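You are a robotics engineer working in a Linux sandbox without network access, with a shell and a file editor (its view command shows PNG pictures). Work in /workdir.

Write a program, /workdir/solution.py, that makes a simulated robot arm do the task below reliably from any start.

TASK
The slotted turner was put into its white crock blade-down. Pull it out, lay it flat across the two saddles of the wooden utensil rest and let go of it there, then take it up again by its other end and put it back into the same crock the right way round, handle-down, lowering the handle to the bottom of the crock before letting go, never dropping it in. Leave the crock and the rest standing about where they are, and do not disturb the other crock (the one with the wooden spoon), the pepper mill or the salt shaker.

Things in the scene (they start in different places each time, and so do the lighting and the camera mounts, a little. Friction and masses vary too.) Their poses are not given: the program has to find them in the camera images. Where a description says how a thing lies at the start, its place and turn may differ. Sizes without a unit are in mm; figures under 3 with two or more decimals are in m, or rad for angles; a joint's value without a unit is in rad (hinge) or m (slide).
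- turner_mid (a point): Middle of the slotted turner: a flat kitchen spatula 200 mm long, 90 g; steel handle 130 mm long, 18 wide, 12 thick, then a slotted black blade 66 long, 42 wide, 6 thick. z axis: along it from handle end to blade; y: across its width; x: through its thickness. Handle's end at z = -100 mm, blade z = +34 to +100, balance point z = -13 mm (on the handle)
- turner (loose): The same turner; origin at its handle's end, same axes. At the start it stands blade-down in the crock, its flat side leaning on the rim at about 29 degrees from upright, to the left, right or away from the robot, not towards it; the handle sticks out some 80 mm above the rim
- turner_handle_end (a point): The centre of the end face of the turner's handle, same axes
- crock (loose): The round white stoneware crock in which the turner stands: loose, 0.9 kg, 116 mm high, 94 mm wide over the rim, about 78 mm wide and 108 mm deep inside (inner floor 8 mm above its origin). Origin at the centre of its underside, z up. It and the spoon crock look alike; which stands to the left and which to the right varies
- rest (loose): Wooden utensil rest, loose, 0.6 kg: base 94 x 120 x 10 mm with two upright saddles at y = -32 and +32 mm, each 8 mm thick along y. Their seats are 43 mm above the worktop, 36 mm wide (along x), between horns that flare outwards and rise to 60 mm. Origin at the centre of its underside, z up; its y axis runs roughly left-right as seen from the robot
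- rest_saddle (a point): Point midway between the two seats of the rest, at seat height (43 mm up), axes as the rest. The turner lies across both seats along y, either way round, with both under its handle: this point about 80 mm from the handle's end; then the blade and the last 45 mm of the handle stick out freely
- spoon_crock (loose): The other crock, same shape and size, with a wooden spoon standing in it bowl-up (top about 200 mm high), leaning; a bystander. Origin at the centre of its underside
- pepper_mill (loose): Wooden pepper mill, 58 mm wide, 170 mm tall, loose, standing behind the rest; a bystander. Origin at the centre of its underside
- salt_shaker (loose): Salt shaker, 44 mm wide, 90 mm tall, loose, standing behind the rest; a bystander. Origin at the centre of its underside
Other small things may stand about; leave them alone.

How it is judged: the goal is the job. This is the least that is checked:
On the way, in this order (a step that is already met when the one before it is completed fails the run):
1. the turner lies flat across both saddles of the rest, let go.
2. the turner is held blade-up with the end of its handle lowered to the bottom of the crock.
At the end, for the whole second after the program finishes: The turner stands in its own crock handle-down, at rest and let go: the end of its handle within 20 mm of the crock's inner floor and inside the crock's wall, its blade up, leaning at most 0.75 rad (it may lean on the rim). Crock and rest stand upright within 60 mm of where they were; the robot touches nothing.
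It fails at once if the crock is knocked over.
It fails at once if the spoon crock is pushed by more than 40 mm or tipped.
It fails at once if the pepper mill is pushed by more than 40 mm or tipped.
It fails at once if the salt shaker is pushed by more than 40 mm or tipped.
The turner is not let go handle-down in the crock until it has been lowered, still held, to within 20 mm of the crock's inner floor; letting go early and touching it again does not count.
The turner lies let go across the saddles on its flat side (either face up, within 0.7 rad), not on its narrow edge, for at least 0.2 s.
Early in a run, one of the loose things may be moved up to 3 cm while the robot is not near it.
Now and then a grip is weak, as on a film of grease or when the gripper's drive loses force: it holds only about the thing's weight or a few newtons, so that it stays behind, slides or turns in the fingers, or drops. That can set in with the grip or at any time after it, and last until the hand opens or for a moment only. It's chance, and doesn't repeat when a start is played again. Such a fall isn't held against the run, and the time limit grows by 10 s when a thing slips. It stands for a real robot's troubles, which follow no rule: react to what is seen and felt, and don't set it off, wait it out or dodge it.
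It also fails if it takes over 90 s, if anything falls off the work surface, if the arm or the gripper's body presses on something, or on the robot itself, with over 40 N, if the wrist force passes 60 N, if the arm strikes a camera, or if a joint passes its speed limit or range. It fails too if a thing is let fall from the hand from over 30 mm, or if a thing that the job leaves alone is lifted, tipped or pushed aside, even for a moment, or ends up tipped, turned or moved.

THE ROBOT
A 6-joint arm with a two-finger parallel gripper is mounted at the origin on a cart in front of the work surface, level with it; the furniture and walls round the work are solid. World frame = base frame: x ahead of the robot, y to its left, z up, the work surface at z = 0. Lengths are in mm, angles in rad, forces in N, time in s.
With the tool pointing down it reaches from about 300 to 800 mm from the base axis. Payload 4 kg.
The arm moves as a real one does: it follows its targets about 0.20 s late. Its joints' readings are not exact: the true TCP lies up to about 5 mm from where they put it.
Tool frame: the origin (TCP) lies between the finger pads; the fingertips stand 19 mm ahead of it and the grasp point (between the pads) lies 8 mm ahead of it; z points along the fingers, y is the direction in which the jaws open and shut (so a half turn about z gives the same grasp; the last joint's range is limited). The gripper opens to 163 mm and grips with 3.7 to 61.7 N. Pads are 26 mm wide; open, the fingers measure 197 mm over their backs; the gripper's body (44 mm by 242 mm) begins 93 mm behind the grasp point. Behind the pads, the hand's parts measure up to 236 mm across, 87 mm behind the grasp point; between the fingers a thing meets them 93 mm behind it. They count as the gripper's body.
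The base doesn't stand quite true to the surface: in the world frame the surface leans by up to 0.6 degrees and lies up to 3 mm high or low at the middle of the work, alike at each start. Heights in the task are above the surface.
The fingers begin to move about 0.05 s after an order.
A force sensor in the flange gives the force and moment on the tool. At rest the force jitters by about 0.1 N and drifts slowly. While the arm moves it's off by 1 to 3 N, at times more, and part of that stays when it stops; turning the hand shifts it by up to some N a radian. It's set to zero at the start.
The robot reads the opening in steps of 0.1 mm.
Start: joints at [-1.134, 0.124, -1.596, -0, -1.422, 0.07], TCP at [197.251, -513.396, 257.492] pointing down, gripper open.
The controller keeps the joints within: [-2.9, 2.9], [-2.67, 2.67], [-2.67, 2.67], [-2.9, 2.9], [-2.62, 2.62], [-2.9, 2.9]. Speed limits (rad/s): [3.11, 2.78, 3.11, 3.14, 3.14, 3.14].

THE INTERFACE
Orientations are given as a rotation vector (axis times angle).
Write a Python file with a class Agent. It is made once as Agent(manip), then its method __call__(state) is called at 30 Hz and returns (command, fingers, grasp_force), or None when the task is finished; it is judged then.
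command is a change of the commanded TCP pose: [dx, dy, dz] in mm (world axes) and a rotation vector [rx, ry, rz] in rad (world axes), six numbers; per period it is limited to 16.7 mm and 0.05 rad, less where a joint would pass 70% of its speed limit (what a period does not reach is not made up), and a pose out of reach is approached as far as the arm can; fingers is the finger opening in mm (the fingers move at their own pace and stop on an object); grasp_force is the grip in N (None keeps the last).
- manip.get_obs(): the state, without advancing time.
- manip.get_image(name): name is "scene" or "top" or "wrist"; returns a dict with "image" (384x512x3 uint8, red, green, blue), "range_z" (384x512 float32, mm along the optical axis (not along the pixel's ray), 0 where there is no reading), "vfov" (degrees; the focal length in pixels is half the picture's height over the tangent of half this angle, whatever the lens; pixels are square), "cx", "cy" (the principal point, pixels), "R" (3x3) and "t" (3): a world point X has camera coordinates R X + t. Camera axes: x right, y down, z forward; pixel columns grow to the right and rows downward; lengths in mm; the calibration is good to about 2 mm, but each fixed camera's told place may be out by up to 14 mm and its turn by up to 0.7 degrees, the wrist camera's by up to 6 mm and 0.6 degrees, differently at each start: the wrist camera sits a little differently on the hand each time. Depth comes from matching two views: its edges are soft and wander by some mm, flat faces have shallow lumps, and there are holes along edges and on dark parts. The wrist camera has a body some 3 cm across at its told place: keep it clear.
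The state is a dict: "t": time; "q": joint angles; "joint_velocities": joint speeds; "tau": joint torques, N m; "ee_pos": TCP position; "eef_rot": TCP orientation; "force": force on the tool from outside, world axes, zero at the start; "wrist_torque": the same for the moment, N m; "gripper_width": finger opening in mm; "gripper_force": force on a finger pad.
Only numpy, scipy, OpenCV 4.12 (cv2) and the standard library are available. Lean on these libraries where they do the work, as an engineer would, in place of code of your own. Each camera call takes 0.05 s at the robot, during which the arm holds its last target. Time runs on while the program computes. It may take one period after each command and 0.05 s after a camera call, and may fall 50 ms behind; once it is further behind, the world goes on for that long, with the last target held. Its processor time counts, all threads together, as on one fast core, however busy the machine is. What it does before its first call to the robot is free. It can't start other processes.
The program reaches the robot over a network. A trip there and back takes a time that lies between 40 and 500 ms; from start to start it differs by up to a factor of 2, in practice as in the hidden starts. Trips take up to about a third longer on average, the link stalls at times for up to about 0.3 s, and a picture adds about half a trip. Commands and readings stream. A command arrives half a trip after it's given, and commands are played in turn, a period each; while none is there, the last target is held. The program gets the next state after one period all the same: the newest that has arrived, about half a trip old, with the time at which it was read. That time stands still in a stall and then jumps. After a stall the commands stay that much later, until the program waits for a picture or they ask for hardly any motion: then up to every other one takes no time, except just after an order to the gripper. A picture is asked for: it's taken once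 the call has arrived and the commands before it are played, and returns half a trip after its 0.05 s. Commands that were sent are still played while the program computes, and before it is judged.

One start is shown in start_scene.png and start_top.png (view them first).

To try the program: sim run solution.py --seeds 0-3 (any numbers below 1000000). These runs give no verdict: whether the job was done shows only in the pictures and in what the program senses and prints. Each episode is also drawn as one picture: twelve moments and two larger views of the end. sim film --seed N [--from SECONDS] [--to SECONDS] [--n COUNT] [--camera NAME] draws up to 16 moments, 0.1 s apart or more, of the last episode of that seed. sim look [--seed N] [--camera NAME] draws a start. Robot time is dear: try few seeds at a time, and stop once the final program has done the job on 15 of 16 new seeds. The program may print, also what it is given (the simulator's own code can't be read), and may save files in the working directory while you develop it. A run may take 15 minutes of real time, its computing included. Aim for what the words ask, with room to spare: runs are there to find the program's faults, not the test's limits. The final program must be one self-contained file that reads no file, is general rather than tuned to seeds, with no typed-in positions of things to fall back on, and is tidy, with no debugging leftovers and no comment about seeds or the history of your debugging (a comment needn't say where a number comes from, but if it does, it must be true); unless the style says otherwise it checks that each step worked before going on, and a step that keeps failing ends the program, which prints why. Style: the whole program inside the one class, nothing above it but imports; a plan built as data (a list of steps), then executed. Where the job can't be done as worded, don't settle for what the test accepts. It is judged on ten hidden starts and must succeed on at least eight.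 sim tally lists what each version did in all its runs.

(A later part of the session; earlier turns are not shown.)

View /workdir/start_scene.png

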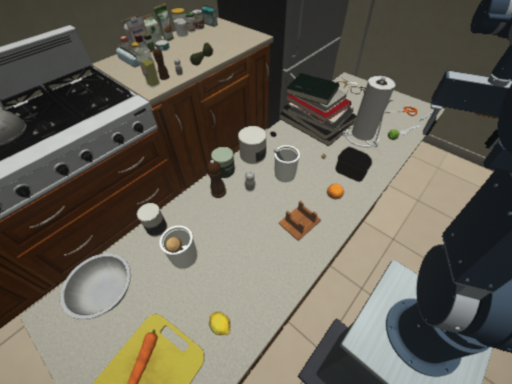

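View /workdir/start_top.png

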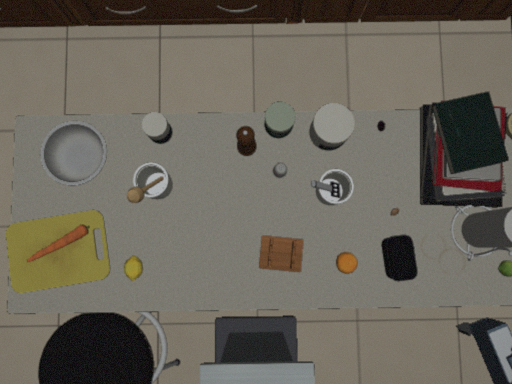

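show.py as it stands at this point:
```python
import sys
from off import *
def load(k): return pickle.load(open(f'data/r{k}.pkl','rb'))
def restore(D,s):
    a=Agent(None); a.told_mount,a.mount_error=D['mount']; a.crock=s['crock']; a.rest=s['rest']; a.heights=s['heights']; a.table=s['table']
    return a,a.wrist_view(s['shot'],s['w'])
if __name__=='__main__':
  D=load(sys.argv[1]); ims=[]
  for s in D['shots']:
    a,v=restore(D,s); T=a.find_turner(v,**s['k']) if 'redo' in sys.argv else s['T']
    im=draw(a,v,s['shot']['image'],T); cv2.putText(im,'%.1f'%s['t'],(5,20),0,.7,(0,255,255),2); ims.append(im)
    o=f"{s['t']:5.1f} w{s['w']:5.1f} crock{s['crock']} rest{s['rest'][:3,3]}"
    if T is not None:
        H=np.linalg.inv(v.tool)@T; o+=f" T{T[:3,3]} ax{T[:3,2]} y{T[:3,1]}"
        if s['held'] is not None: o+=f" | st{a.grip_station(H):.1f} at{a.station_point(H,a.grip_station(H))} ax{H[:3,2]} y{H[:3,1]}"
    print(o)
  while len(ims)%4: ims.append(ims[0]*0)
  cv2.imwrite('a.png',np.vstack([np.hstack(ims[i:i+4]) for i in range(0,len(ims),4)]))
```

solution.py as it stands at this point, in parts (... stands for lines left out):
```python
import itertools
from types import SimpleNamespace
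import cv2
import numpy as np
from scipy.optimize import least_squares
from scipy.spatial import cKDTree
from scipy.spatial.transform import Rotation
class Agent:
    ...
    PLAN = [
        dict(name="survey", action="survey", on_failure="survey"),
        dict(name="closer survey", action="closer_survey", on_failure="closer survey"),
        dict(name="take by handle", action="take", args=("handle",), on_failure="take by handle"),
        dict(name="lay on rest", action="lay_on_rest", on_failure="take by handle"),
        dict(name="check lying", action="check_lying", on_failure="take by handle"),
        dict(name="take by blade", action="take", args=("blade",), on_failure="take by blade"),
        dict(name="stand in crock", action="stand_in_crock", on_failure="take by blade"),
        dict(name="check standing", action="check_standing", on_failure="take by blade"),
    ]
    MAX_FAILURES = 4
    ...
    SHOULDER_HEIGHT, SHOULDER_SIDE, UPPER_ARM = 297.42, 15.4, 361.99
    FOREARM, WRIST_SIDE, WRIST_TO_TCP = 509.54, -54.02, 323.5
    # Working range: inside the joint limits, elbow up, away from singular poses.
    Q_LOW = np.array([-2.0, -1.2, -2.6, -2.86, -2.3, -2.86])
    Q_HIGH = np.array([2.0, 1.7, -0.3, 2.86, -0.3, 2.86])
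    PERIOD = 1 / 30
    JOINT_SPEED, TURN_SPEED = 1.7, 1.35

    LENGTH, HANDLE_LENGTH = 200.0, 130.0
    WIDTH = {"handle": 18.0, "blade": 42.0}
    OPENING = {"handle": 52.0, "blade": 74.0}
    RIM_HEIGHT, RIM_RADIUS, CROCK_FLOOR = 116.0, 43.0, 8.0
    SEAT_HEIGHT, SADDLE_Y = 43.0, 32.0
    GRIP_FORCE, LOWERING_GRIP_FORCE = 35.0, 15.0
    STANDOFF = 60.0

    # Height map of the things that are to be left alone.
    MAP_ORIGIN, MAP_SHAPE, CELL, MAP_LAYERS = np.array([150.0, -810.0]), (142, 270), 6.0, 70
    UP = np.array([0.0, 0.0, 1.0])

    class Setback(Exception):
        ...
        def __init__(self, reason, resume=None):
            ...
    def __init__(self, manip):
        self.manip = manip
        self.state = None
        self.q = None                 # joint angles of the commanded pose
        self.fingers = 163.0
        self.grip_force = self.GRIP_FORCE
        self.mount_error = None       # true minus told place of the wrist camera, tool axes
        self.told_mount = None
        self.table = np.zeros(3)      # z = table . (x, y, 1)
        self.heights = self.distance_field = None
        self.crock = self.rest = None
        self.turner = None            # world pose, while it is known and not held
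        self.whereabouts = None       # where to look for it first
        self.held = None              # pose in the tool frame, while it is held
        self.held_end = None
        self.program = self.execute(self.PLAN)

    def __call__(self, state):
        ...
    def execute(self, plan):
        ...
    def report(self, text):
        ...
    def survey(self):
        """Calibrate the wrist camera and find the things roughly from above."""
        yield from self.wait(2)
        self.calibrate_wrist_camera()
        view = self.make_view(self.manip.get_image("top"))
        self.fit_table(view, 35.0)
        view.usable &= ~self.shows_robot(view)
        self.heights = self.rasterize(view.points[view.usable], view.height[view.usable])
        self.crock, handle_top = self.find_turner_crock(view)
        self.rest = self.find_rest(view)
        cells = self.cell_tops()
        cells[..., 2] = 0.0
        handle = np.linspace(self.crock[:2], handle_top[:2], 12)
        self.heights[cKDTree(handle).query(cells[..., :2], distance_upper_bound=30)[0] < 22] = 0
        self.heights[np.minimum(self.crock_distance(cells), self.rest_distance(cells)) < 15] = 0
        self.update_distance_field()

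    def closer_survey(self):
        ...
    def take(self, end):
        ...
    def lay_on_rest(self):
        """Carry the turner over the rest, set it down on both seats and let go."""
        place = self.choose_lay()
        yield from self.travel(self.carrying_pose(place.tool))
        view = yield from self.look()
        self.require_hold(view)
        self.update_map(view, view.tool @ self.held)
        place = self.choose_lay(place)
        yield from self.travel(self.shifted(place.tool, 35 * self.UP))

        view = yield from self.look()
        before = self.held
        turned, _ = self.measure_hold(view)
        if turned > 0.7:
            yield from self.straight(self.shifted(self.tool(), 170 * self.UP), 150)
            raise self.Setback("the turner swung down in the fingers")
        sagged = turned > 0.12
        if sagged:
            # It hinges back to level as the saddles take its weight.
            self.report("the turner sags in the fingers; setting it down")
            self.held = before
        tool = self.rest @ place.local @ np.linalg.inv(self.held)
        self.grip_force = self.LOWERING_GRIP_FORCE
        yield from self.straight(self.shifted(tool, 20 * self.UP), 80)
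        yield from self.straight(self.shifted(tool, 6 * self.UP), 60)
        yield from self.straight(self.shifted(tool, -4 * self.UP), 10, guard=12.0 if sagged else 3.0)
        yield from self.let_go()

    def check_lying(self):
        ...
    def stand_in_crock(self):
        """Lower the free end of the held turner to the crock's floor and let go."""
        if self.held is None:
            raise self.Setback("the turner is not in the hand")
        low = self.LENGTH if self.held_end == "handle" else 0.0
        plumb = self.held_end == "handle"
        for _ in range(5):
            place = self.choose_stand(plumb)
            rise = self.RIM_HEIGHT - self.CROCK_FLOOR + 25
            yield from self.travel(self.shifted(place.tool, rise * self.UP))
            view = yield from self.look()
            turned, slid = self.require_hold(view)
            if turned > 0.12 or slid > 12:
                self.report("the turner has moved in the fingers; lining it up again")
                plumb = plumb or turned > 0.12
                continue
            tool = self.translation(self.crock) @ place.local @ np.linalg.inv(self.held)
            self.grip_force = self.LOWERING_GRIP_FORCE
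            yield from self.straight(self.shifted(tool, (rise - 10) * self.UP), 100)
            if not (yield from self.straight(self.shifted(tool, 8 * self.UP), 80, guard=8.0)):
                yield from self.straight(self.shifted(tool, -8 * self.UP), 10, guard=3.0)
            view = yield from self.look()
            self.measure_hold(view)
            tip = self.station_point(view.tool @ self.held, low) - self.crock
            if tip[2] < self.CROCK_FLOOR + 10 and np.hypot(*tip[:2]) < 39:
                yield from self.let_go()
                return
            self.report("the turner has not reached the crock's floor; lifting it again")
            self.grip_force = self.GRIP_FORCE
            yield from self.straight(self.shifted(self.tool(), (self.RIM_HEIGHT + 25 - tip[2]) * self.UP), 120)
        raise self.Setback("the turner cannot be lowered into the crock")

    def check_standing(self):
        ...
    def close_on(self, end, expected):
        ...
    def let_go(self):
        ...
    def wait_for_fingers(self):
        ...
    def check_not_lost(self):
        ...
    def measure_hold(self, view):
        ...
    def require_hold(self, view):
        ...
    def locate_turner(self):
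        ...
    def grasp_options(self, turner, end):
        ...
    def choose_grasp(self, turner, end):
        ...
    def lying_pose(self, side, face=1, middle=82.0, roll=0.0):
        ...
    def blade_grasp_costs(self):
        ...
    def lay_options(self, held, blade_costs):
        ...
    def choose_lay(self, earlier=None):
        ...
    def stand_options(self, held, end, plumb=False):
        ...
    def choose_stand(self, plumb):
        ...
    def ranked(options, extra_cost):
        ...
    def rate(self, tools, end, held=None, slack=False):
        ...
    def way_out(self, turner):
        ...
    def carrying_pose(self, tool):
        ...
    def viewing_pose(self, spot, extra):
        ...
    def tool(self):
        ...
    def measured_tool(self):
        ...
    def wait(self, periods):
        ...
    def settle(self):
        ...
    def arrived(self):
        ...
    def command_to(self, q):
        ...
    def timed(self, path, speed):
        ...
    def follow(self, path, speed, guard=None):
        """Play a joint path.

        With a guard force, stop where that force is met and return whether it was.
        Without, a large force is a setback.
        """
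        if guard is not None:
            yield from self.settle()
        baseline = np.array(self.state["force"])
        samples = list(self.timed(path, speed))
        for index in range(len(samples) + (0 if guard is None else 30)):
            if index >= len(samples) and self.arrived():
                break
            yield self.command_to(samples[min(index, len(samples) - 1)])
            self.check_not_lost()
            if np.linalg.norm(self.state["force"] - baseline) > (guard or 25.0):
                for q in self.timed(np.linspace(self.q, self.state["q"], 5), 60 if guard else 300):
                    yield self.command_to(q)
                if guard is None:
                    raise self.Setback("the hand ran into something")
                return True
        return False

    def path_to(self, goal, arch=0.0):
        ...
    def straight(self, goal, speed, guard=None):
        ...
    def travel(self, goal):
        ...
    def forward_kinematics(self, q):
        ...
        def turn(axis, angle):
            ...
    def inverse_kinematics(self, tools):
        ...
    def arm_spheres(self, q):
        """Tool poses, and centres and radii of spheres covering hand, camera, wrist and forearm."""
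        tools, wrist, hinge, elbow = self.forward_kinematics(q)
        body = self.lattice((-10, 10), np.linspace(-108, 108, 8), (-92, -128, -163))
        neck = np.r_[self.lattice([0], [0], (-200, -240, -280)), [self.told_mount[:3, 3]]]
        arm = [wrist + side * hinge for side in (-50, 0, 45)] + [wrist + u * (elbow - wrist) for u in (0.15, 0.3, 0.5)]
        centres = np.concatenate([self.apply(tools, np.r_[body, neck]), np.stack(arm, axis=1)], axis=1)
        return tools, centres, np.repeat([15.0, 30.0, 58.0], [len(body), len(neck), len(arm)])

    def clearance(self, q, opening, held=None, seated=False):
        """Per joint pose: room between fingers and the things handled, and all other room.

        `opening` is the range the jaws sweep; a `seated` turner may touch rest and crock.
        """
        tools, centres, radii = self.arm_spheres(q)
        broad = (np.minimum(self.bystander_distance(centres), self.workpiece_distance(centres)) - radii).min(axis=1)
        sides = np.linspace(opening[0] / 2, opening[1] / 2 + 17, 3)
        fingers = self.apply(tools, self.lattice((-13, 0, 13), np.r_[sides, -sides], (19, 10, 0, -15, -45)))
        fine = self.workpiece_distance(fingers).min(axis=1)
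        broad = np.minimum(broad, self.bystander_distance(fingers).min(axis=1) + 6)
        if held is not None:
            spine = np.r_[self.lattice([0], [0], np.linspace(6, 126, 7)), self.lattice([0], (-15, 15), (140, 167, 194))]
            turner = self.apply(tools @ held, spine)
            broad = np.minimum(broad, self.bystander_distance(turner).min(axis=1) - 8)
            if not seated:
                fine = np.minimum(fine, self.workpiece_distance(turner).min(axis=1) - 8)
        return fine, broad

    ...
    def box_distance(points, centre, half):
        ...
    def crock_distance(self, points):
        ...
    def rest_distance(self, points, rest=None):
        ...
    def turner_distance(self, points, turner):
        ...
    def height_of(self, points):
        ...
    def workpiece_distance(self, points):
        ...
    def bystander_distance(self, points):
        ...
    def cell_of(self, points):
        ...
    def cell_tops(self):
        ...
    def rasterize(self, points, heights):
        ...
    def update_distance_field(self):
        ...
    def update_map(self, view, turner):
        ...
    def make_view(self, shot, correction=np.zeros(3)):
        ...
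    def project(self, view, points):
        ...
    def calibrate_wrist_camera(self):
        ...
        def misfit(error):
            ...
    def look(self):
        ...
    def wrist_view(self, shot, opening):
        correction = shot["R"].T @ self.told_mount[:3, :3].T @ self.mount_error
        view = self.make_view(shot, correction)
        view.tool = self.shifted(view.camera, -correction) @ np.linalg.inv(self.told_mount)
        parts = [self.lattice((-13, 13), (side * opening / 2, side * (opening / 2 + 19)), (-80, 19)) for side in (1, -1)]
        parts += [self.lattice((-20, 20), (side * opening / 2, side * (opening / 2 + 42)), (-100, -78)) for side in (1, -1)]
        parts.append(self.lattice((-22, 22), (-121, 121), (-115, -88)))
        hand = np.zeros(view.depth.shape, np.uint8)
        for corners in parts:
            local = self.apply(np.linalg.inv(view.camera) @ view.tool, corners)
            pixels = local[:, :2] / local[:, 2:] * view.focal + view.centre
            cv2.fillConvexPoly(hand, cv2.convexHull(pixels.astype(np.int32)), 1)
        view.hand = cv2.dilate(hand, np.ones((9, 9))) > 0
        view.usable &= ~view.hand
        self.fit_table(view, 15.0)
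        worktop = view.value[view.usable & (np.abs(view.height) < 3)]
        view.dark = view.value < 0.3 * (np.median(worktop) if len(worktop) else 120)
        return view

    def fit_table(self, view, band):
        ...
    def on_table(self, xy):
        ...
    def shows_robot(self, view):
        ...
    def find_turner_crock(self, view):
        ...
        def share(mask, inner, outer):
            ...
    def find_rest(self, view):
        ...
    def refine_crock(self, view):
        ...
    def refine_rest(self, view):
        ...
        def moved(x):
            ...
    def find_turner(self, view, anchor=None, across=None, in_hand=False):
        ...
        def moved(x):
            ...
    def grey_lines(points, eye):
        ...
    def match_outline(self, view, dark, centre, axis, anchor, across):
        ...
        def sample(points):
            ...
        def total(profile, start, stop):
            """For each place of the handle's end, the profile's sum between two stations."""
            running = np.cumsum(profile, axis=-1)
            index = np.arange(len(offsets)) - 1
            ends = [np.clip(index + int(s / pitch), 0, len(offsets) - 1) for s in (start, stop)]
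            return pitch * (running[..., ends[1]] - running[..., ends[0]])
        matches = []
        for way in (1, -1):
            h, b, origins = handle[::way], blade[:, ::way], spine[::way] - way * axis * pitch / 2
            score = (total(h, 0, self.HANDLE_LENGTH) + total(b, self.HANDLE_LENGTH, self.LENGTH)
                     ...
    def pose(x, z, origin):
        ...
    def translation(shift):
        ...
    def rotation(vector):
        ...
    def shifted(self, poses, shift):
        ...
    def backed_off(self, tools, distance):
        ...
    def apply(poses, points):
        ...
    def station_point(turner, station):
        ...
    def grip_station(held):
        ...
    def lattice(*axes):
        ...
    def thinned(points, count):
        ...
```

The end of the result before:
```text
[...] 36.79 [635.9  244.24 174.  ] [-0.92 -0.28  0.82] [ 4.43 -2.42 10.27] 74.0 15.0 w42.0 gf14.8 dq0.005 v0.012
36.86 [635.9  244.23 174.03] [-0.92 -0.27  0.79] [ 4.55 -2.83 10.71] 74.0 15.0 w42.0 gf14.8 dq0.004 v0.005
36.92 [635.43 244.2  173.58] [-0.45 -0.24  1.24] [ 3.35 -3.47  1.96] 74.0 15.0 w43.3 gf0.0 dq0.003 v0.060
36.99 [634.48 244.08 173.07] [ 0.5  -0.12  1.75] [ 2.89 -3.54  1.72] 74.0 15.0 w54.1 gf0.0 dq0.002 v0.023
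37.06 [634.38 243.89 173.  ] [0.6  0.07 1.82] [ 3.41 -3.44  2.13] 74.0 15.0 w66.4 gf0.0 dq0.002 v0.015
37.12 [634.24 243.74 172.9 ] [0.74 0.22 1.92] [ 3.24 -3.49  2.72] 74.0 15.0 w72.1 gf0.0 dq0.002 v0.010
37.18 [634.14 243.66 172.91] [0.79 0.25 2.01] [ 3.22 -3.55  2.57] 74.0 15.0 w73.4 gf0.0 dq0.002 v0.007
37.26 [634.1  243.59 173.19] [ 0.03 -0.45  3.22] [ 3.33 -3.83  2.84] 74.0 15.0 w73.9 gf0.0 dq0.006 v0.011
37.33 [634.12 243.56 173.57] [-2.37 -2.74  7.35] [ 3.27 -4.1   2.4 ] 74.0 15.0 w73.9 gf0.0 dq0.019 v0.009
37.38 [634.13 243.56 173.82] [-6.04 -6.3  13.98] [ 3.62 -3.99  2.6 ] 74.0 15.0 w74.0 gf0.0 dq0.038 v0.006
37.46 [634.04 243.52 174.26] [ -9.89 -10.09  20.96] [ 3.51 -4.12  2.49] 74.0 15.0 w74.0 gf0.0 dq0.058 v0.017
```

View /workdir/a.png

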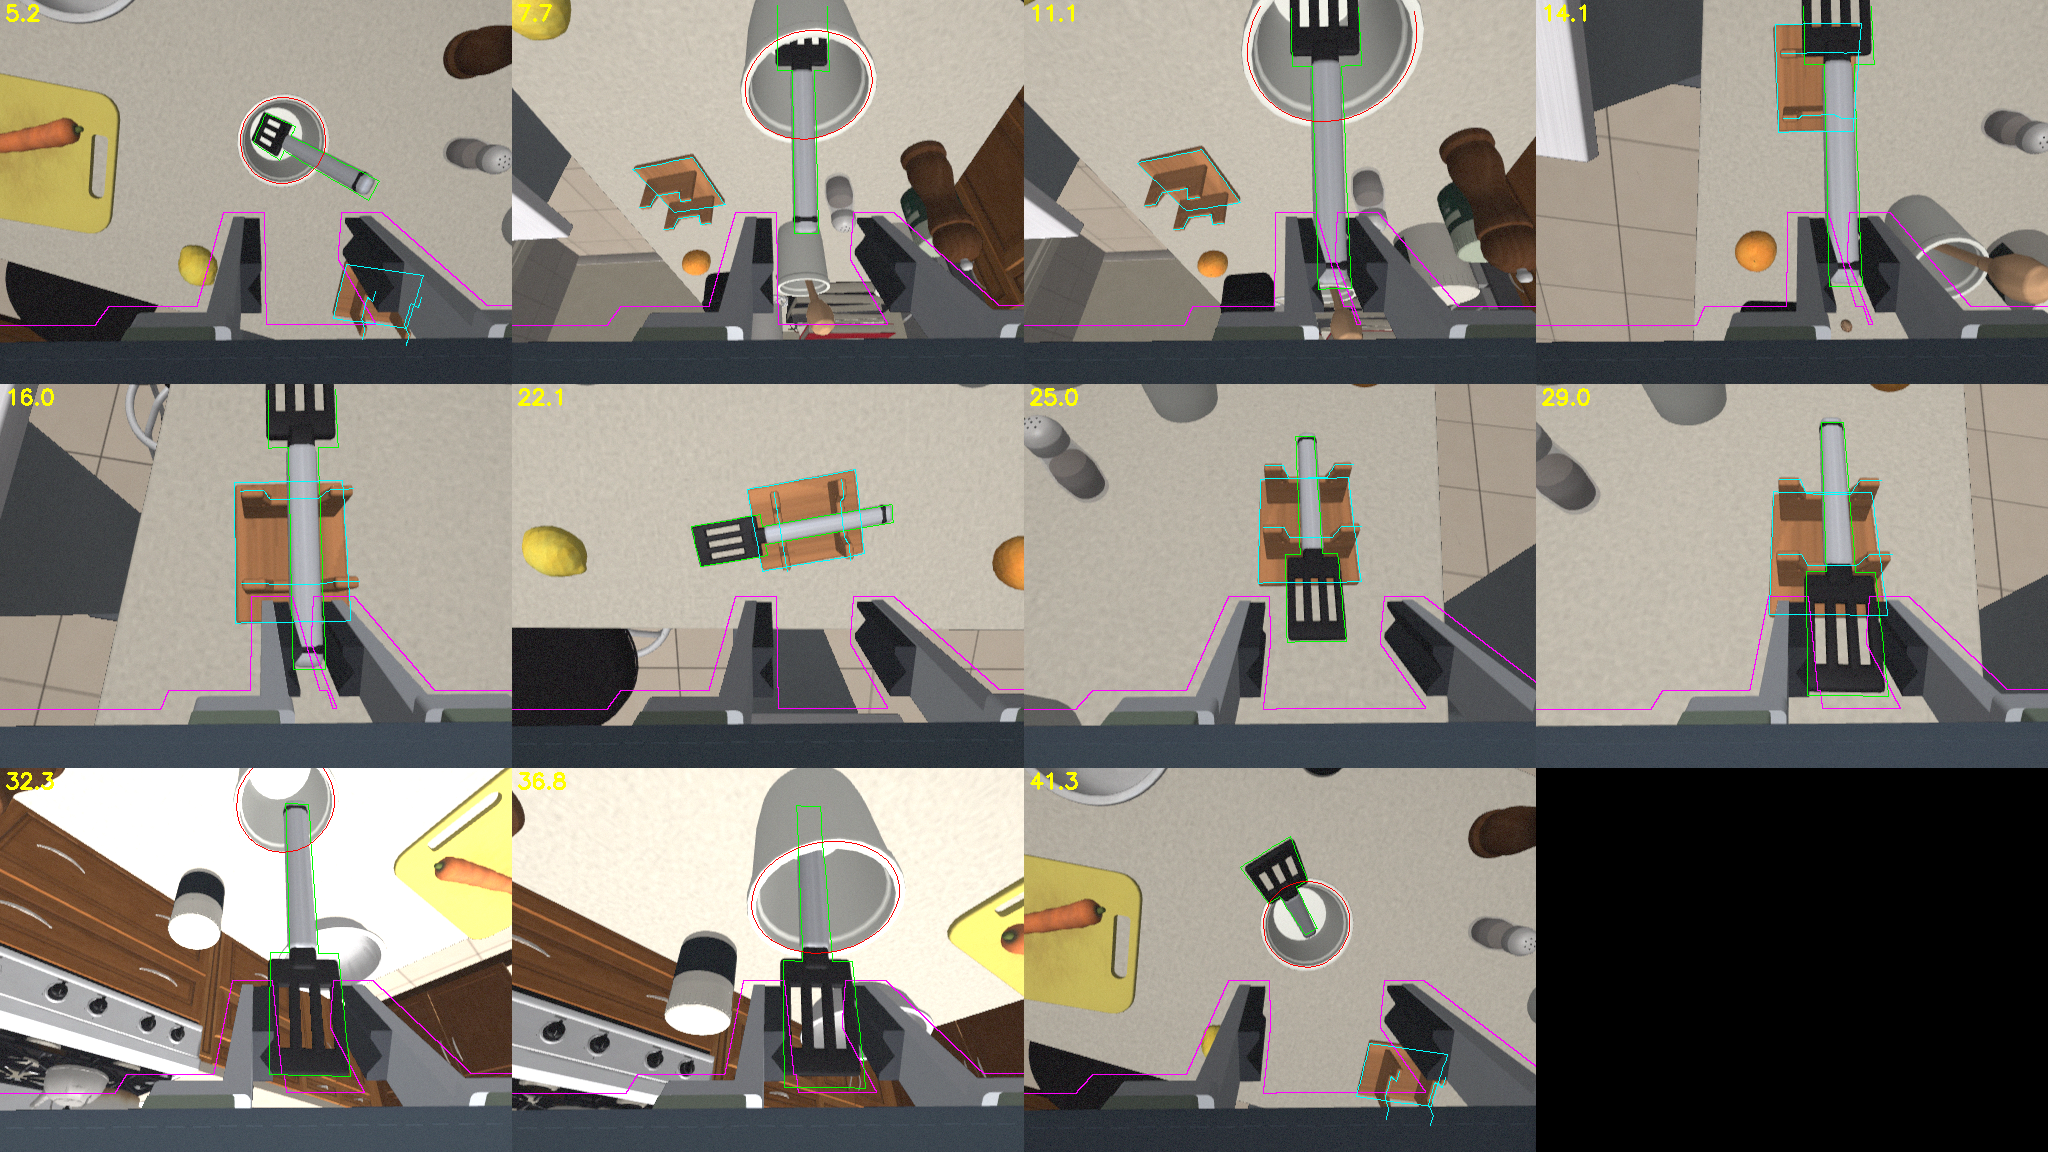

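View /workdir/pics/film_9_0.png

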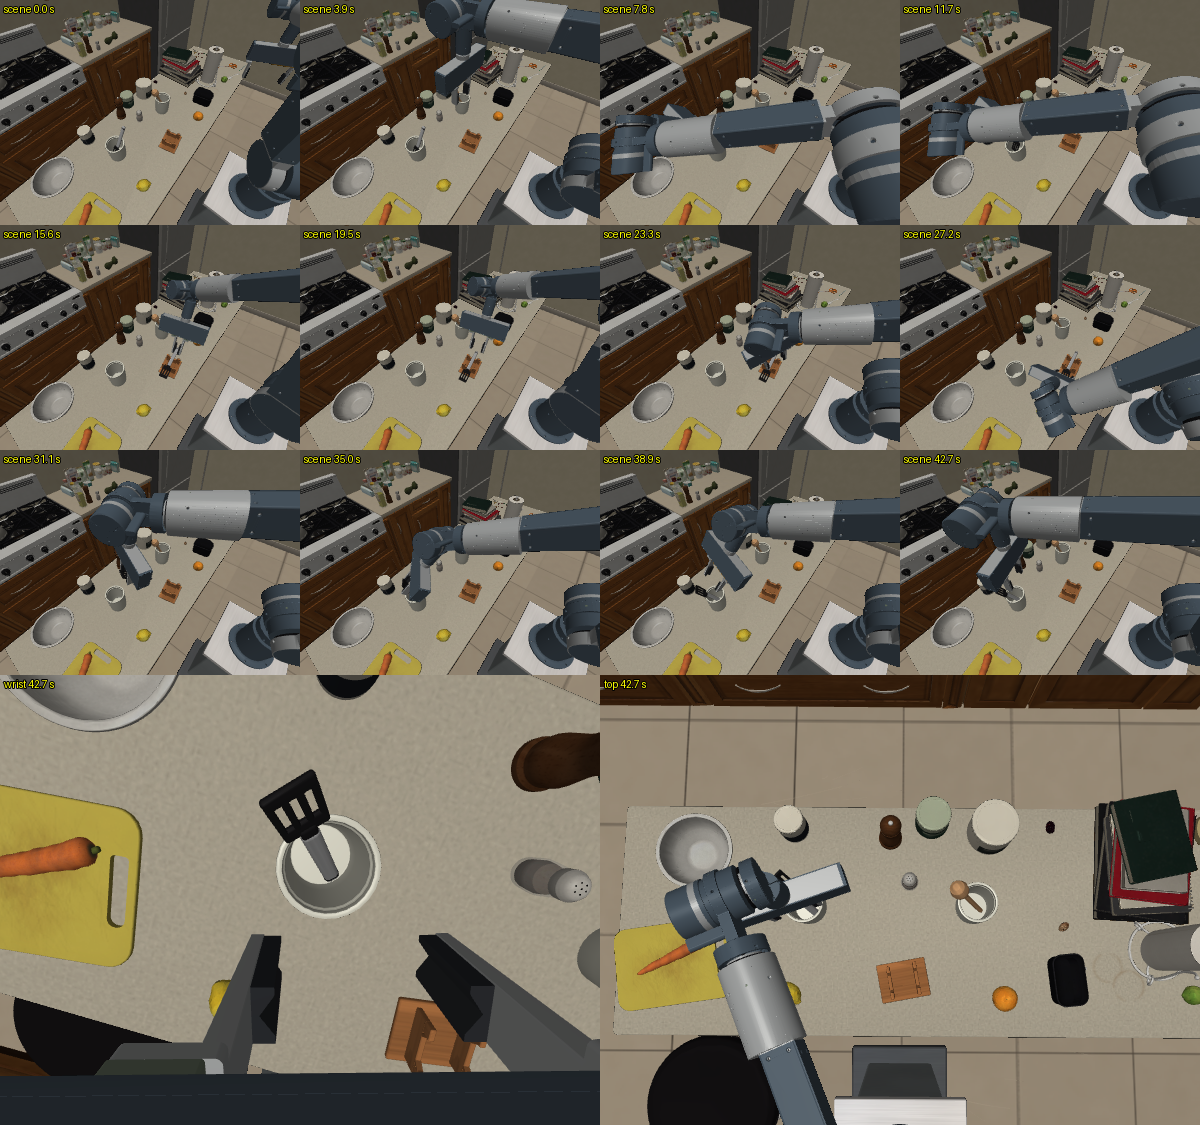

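```bash
cd /workdir; cat > ed.py <<'E'
import re
class Ed:
    def __enter__(s): s.s=open('solution.py').read(); return s
    def __call__(s,a,b):
        assert s.s.count(a)==1,(s.s.count(a),a); s.s=s.s.replace(a,b)
    def method(s,name,text):
        m=re.search(r'    def %s\(.*?(?=\n    (def |@static|# ---))'%name,s.s,flags=re.S); s.s=s.s[:m.start()]+text.strip('\n')+'\n'+s.s[m.end():]
    def __exit__(s,t,*a):
        if t is None: open('solution.py','w').write(s.s)
E
python3 - <<'E'
from ed import *
with Ed() as r:
    r("GRIP_FORCE, LOWERING_GRIP_FORCE = 35.0, 15.0","GRIP_FORCE, LOWERING_GRIP_FORCE = 48.0, 22.0")
    r("""        self.grip_force = self.LOWERING_GRIP_FORCE
        yield from self.straight(self.shifted(tool, 20 * self.UP), 80)
        yield from self.straight(self.shifted(tool, 6 * self.UP), 60)
        yield from self.straight(self.shifted(tool, -4 * self.UP), 10,""","""        yield from self.straight(self.shifted(tool, 20 * self.UP), 80)
        yield from self.straight(self.shifted(tool, 5 * self.UP), 60)
        yield from self.straight(self.shifted(tool, -5 * self.UP), 9,""")
    r("    LENGTH, HANDLE_LENGTH = 200.0, 130.0\n","    LENGTH, HANDLE_LENGTH = 200.0, 130.0\n    STEEL_END, BLADE_START = 126.0, 134.0     # a black neck lies between them\n")
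    r("total(h, 0, self.HANDLE_LENGTH) + total(b, self.HANDLE_LENGTH, self.LENGTH)","total(h, 0, self.STEEL_END) + total(b, self.BLADE_START, self.LENGTH)\n                     - total(np.maximum(h, 0), self.STEEL_END, self.BLADE_START)")
    r("view.dark = view.value < 0.3 *","view.dark = view.value < 0.24 *")
    r.method('arrived','''
    def arrived(self, speed=0.02):
        return (np.abs(self.state["q"] - self.q).max() < 0.008
                and np.abs(self.state["joint_velocities"]).max() < speed)
''')
    r("if index >= len(samples) and self.arrived():","if index >= len(samples) + 8 and self.arrived(0.01):")
    r("(0 if guard is None else 30)","(0 if guard is None else 22)")
    r("""        self.told_mount = None
""","""        self.told_mount = None
        self.scene_camera = None
""")
    r("""        view = self.make_view(self.manip.get_image("top"))
""","""        shot = self.manip.get_image("scene")
        self.scene_camera = -shot["R"].T @ shot["t"]
        view = self.make_view(self.manip.get_image("top"))
""")
    r("""        arm = [wrist + side * hinge for side in (-50, 0, 45)] + [wrist + u * (elbow - wrist) for u in (0.15, 0.3, 0.5)]
""","""        arm = [wrist + side * hinge for side in (-50, 45)] + list(np.linspace(wrist, elbow, 7))
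""")
    r("""        broad = (np.minimum(self.bystander_distance(centres), self.workpiece_distance(centres)) - radii).min(axis=1)
""","""        broad = (np.min([self.bystander_distance(centres), self.workpiece_distance(centres),
                         np.linalg.norm(centres - self.scene_camera, axis=-1) - 90], axis=0) - radii).min(axis=1)
""")
E
python3 show.py 634527 redo | cut -c1-260; python3 mkdev.py; sim run dev.py --seeds 1-6
```

```text
  5.2 w 52.0 crock[612.69 231.76  -0.69] rest[435.22  -5.74  -0.72] T[606.42 158.01 185.09] ax[ 0.02  0.5  -0.87] y[-1.    0.06  0.  ]
  7.7 w 52.0 crock[610.51 231.57  -0.9 ] rest[433.41  -5.78   1.36] T[608.57 158.21 181.76] ax[-0.01  0.49 -0.87] y[-1.    0.06  0.05]
 11.1 w 17.8 crock[610.48 230.74  -0.84] rest[433.45  -5.63   1.22] T[608.92 153.17 205.87] ax[ 0.01  0.49 -0.87] y[-1.    0.08  0.03] | st16.5 at[-1.01  1.45  2.61] ax[ 0.93 -0.01  0.37] y[-0.02 -1.    0.01]
 14.1 w 17.8 crock[610.48 230.74  -0.84] rest[433.45  -5.63   1.22] T[448.11 -81.72 257.81] ax[-0.16  0.83 -0.54] y[-0.98 -0.19 -0.  ] | st17.3 at[-1.04  1.05  2.66] ax[ 0.93 -0.01  0.37] y[-0.01 -1.    0.  ]
 16.0 w 17.8 crock[610.48 230.74  -0.84] rest[433.49  -4.55  -0.88] T[448.25 -83.05  87.18] ax[-0.18  0.98 -0.  ] y[-0.98 -0.18 -0.  ] | st16.3 at[-1.07  0.58  2.7 ] ax[0.93 0.   0.37] y[ 0. -1.  0.]
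 22.1 w 52.0 crock[610.48 230.74  -0.84] rest[434.91  -2.79  -0.69] T[449.58 -81.06  47.52] ax[-0.2   0.98  0.01] y[0.98 0.2  0.01]
 25.0 w 74.0 crock[610.48 230.74  -0.84] rest[436.57  -4.06  -0.86] T[450.69 -79.88  47.57] ax[-0.21  0.98  0.01] y[0.98 0.21 0.  ]
 29.0 w 41.6 crock[610.48 230.74  -0.84] rest[435.9   -4.39  -0.78] T[450.38 -81.66  71.09] ax[-0.2   0.98  0.01] y[ 0.98  0.2  -0.  ] | st168.7 at[-1.98  1.3   2.43] ax[-0.78 -0.01 -0.63] y[ 0.02 -1.   -0.  ]
 32.3 w 41.6 crock[615.21 225.84  -0.38] rest[435.9   -4.39  -0.78] T[599.96 219.81 144.07] ax[0.19 0.18 0.96] y[ 0.71 -0.7  -0.  ] | st168.9 at[-2.    0.83  2.48] ax[-0.78 -0.02 -0.62] y[ 0.01 -1.    0.01]
 36.8 w 42.0 crock[613.1  226.58  -0.71] rest[435.9   -4.39  -0.78] T[606.6  213.09  11.02] ax[0.18 0.21 0.96] y[ 0.7  -0.71  0.02] | st168.5 at[-2.    1.93  2.59] ax[-0.79 -0.   -0.61] y[ 0.01 -1.   -0.01]
 41.3 w 74.0 crock[613.14 231.59  -0.66] rest[435.9   -4.39  -0.78] T[594.87 209.49  11.02] ax[0.32 0.39 0.86] y[-0.78  0.63  0.  ]
seed 1: ran (49.07 s, 2.67 s of it while the program computed)
  peaks (forces smoothed over 0.04 s; joint_speed as a share of its limit): {'wrist_N': 17.32, 'joint_speed': 0.53}
  printed:
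    [  0.0 s] 'survey' done
    [  3.6 s] 'closer survey' done
    [ 12.6 s] 'take by handle' done
    [ 20.4 s] 'lay on rest' done
    [ 23.2 s] 'check lying' done
    [ 30.4 s] 'take by blade' done
    [ 38.2 s] 'stand in crock' done
    [ 41.9 s] 'check standing' failed: the turner does not stand handle-down in the crock
    [ 41.9 s] 'take by blade' failed: no free way to grasp the blade
    [ 43.4 s] 'take by handle' failed: no free way to grasp the handle
    [ 45.1 s] 'take by handle' failed: no free way to grasp the handle
    [ 46.1 s] 'take by handle' failed: no free way to grasp the handle
    [ 47.1 s] 'take by handle' failed: no free way to grasp the handle
    [ 47.1 s] giving up, as 'take by handle' keeps failing: no free way to grasp the handle
    key 590410
seed 2: ran (45.83 s, 1.12 s of it while the program computed)
  peaks (forces smoothed over 0.04 s; joint_speed as a share of its limit): {'wrist_N': 20.7, 'joint_speed': 0.53}
  printed:
    [  0.0 s] 'survey' done
    [  4.1 s] 'closer survey' done
    [ 13.7 s] 'take by handle' done
    [ 21.8 s] 'lay on rest' done
    [ 24.7 s] 'check lying' done
    [ 32.5 s] 'take by blade' done
    [ 40.6 s] 'stand in crock' done
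    [ 44.3 s] 'check standing' done
    key 621578
seed 3: ran (47.21 s, 1.17 s of it while the program computed)
  peaks (forces smoothed over 0.04 s; joint_speed as a share of its limit): {'wrist_N': 24.96, 'joint_speed': 0.54}
  printed:
    [  0.0 s] 'survey' done
    [  3.6 s] 'closer survey' done
    [ 13.6 s] 'take by handle' done
    [ 23.7 s] 'lay on rest' done
    [ 26.4 s] 'check lying' done
    [ 33.7 s] 'take by blade' done
    [ 42.4 s] 'stand in crock' done
    [ 45.7 s] 'check standing' done
    key 611333
seed 4: ran (47.96 s, 2.09 s of it while the program computed)
  peaks (forces smoothed over 0.04 s; joint_speed as a share of its limit): {'wrist_N': 19.56, 'joint_speed': 0.53}
  printed:
    [  0.0 s] 'survey' done
    [  3.6 s] 'closer survey' done
    [ 12.5 s] 'take by handle' done
    [ 20.0 s] 'lay on rest' done
    [ 22.8 s] 'check lying' done
    [ 29.8 s] 'take by blade' done
    [ 37.8 s] 'stand in crock' done
    [ 41.3 s] 'check standing' failed: the turner does not stand handle-down in the crock
    [ 41.3 s] 'take by blade' failed: no free way to grasp the blade
    [ 42.7 s] 'take by handle' failed: no free way to grasp the handle
    [ 44.2 s] 'take by handle' failed: no free way to grasp the handle
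    [ 45.3 s] 'take by handle' failed: no free way to grasp the handle
    [ 46.3 s] 'take by handle' failed: no free way to grasp the handle
    [ 46.3 s] giving up, as 'take by handle' keeps failing: no free way to grasp the handle
    key 630444
seed 5: ran (48.43 s, 0.85 s of it while the program computed)
  peaks (forces smoothed over 0.04 s; joint_speed as a share of its limit): {'wrist_N': 22.98, 'joint_speed': 0.53}
  printed:
    [  0.0 s] 'survey' done
    [  4.1 s] 'closer survey' done
    [ 14.9 s] 'take by handle' done
    [ 24.9 s] 'lay on rest' done
    [ 27.7 s] 'check lying' done
    [ 35.3 s] 'take by blade' done
    [ 43.4 s] 'stand in crock' done
    [ 47.0 s] 'check standing' done
    key 621566
seed 6: ran (45.9 s, 1.24 s of it while the program computed)
  peaks (forces smoothed over 0.04 s; joint_speed as a share of its limit): {'wrist_N': 25.14, 'joint_speed': 0.53}
  printed:
    [  0.0 s] 'survey' done
    [  4.1 s] 'closer survey' done
    [ 14.4 s] 'take by handle' done
    [ 23.0 s] 'lay on rest' done
    [ 25.6 s] 'check lying' done
    [ 33.4 s] 'take by blade' done
    [ 41.4 s] 'stand in crock' done
    [ 44.3 s] 'check standing' done
    key 605321
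seed 1 drawn, picture: /workdir/pics/film_15_1.png
seed 2 drawn, picture: /workdir/pics/film_15_2.png
seed 3 drawn, picture: /workdir/pics/film_15_3.png
seed 4 drawn, picture: /workdir/pics/film_15_4.png
seed 5 drawn, picture: /workdir/pics/film_15_5.png
seed 6 drawn, picture: /workdir/pics/film_15_6.png
6 run
```

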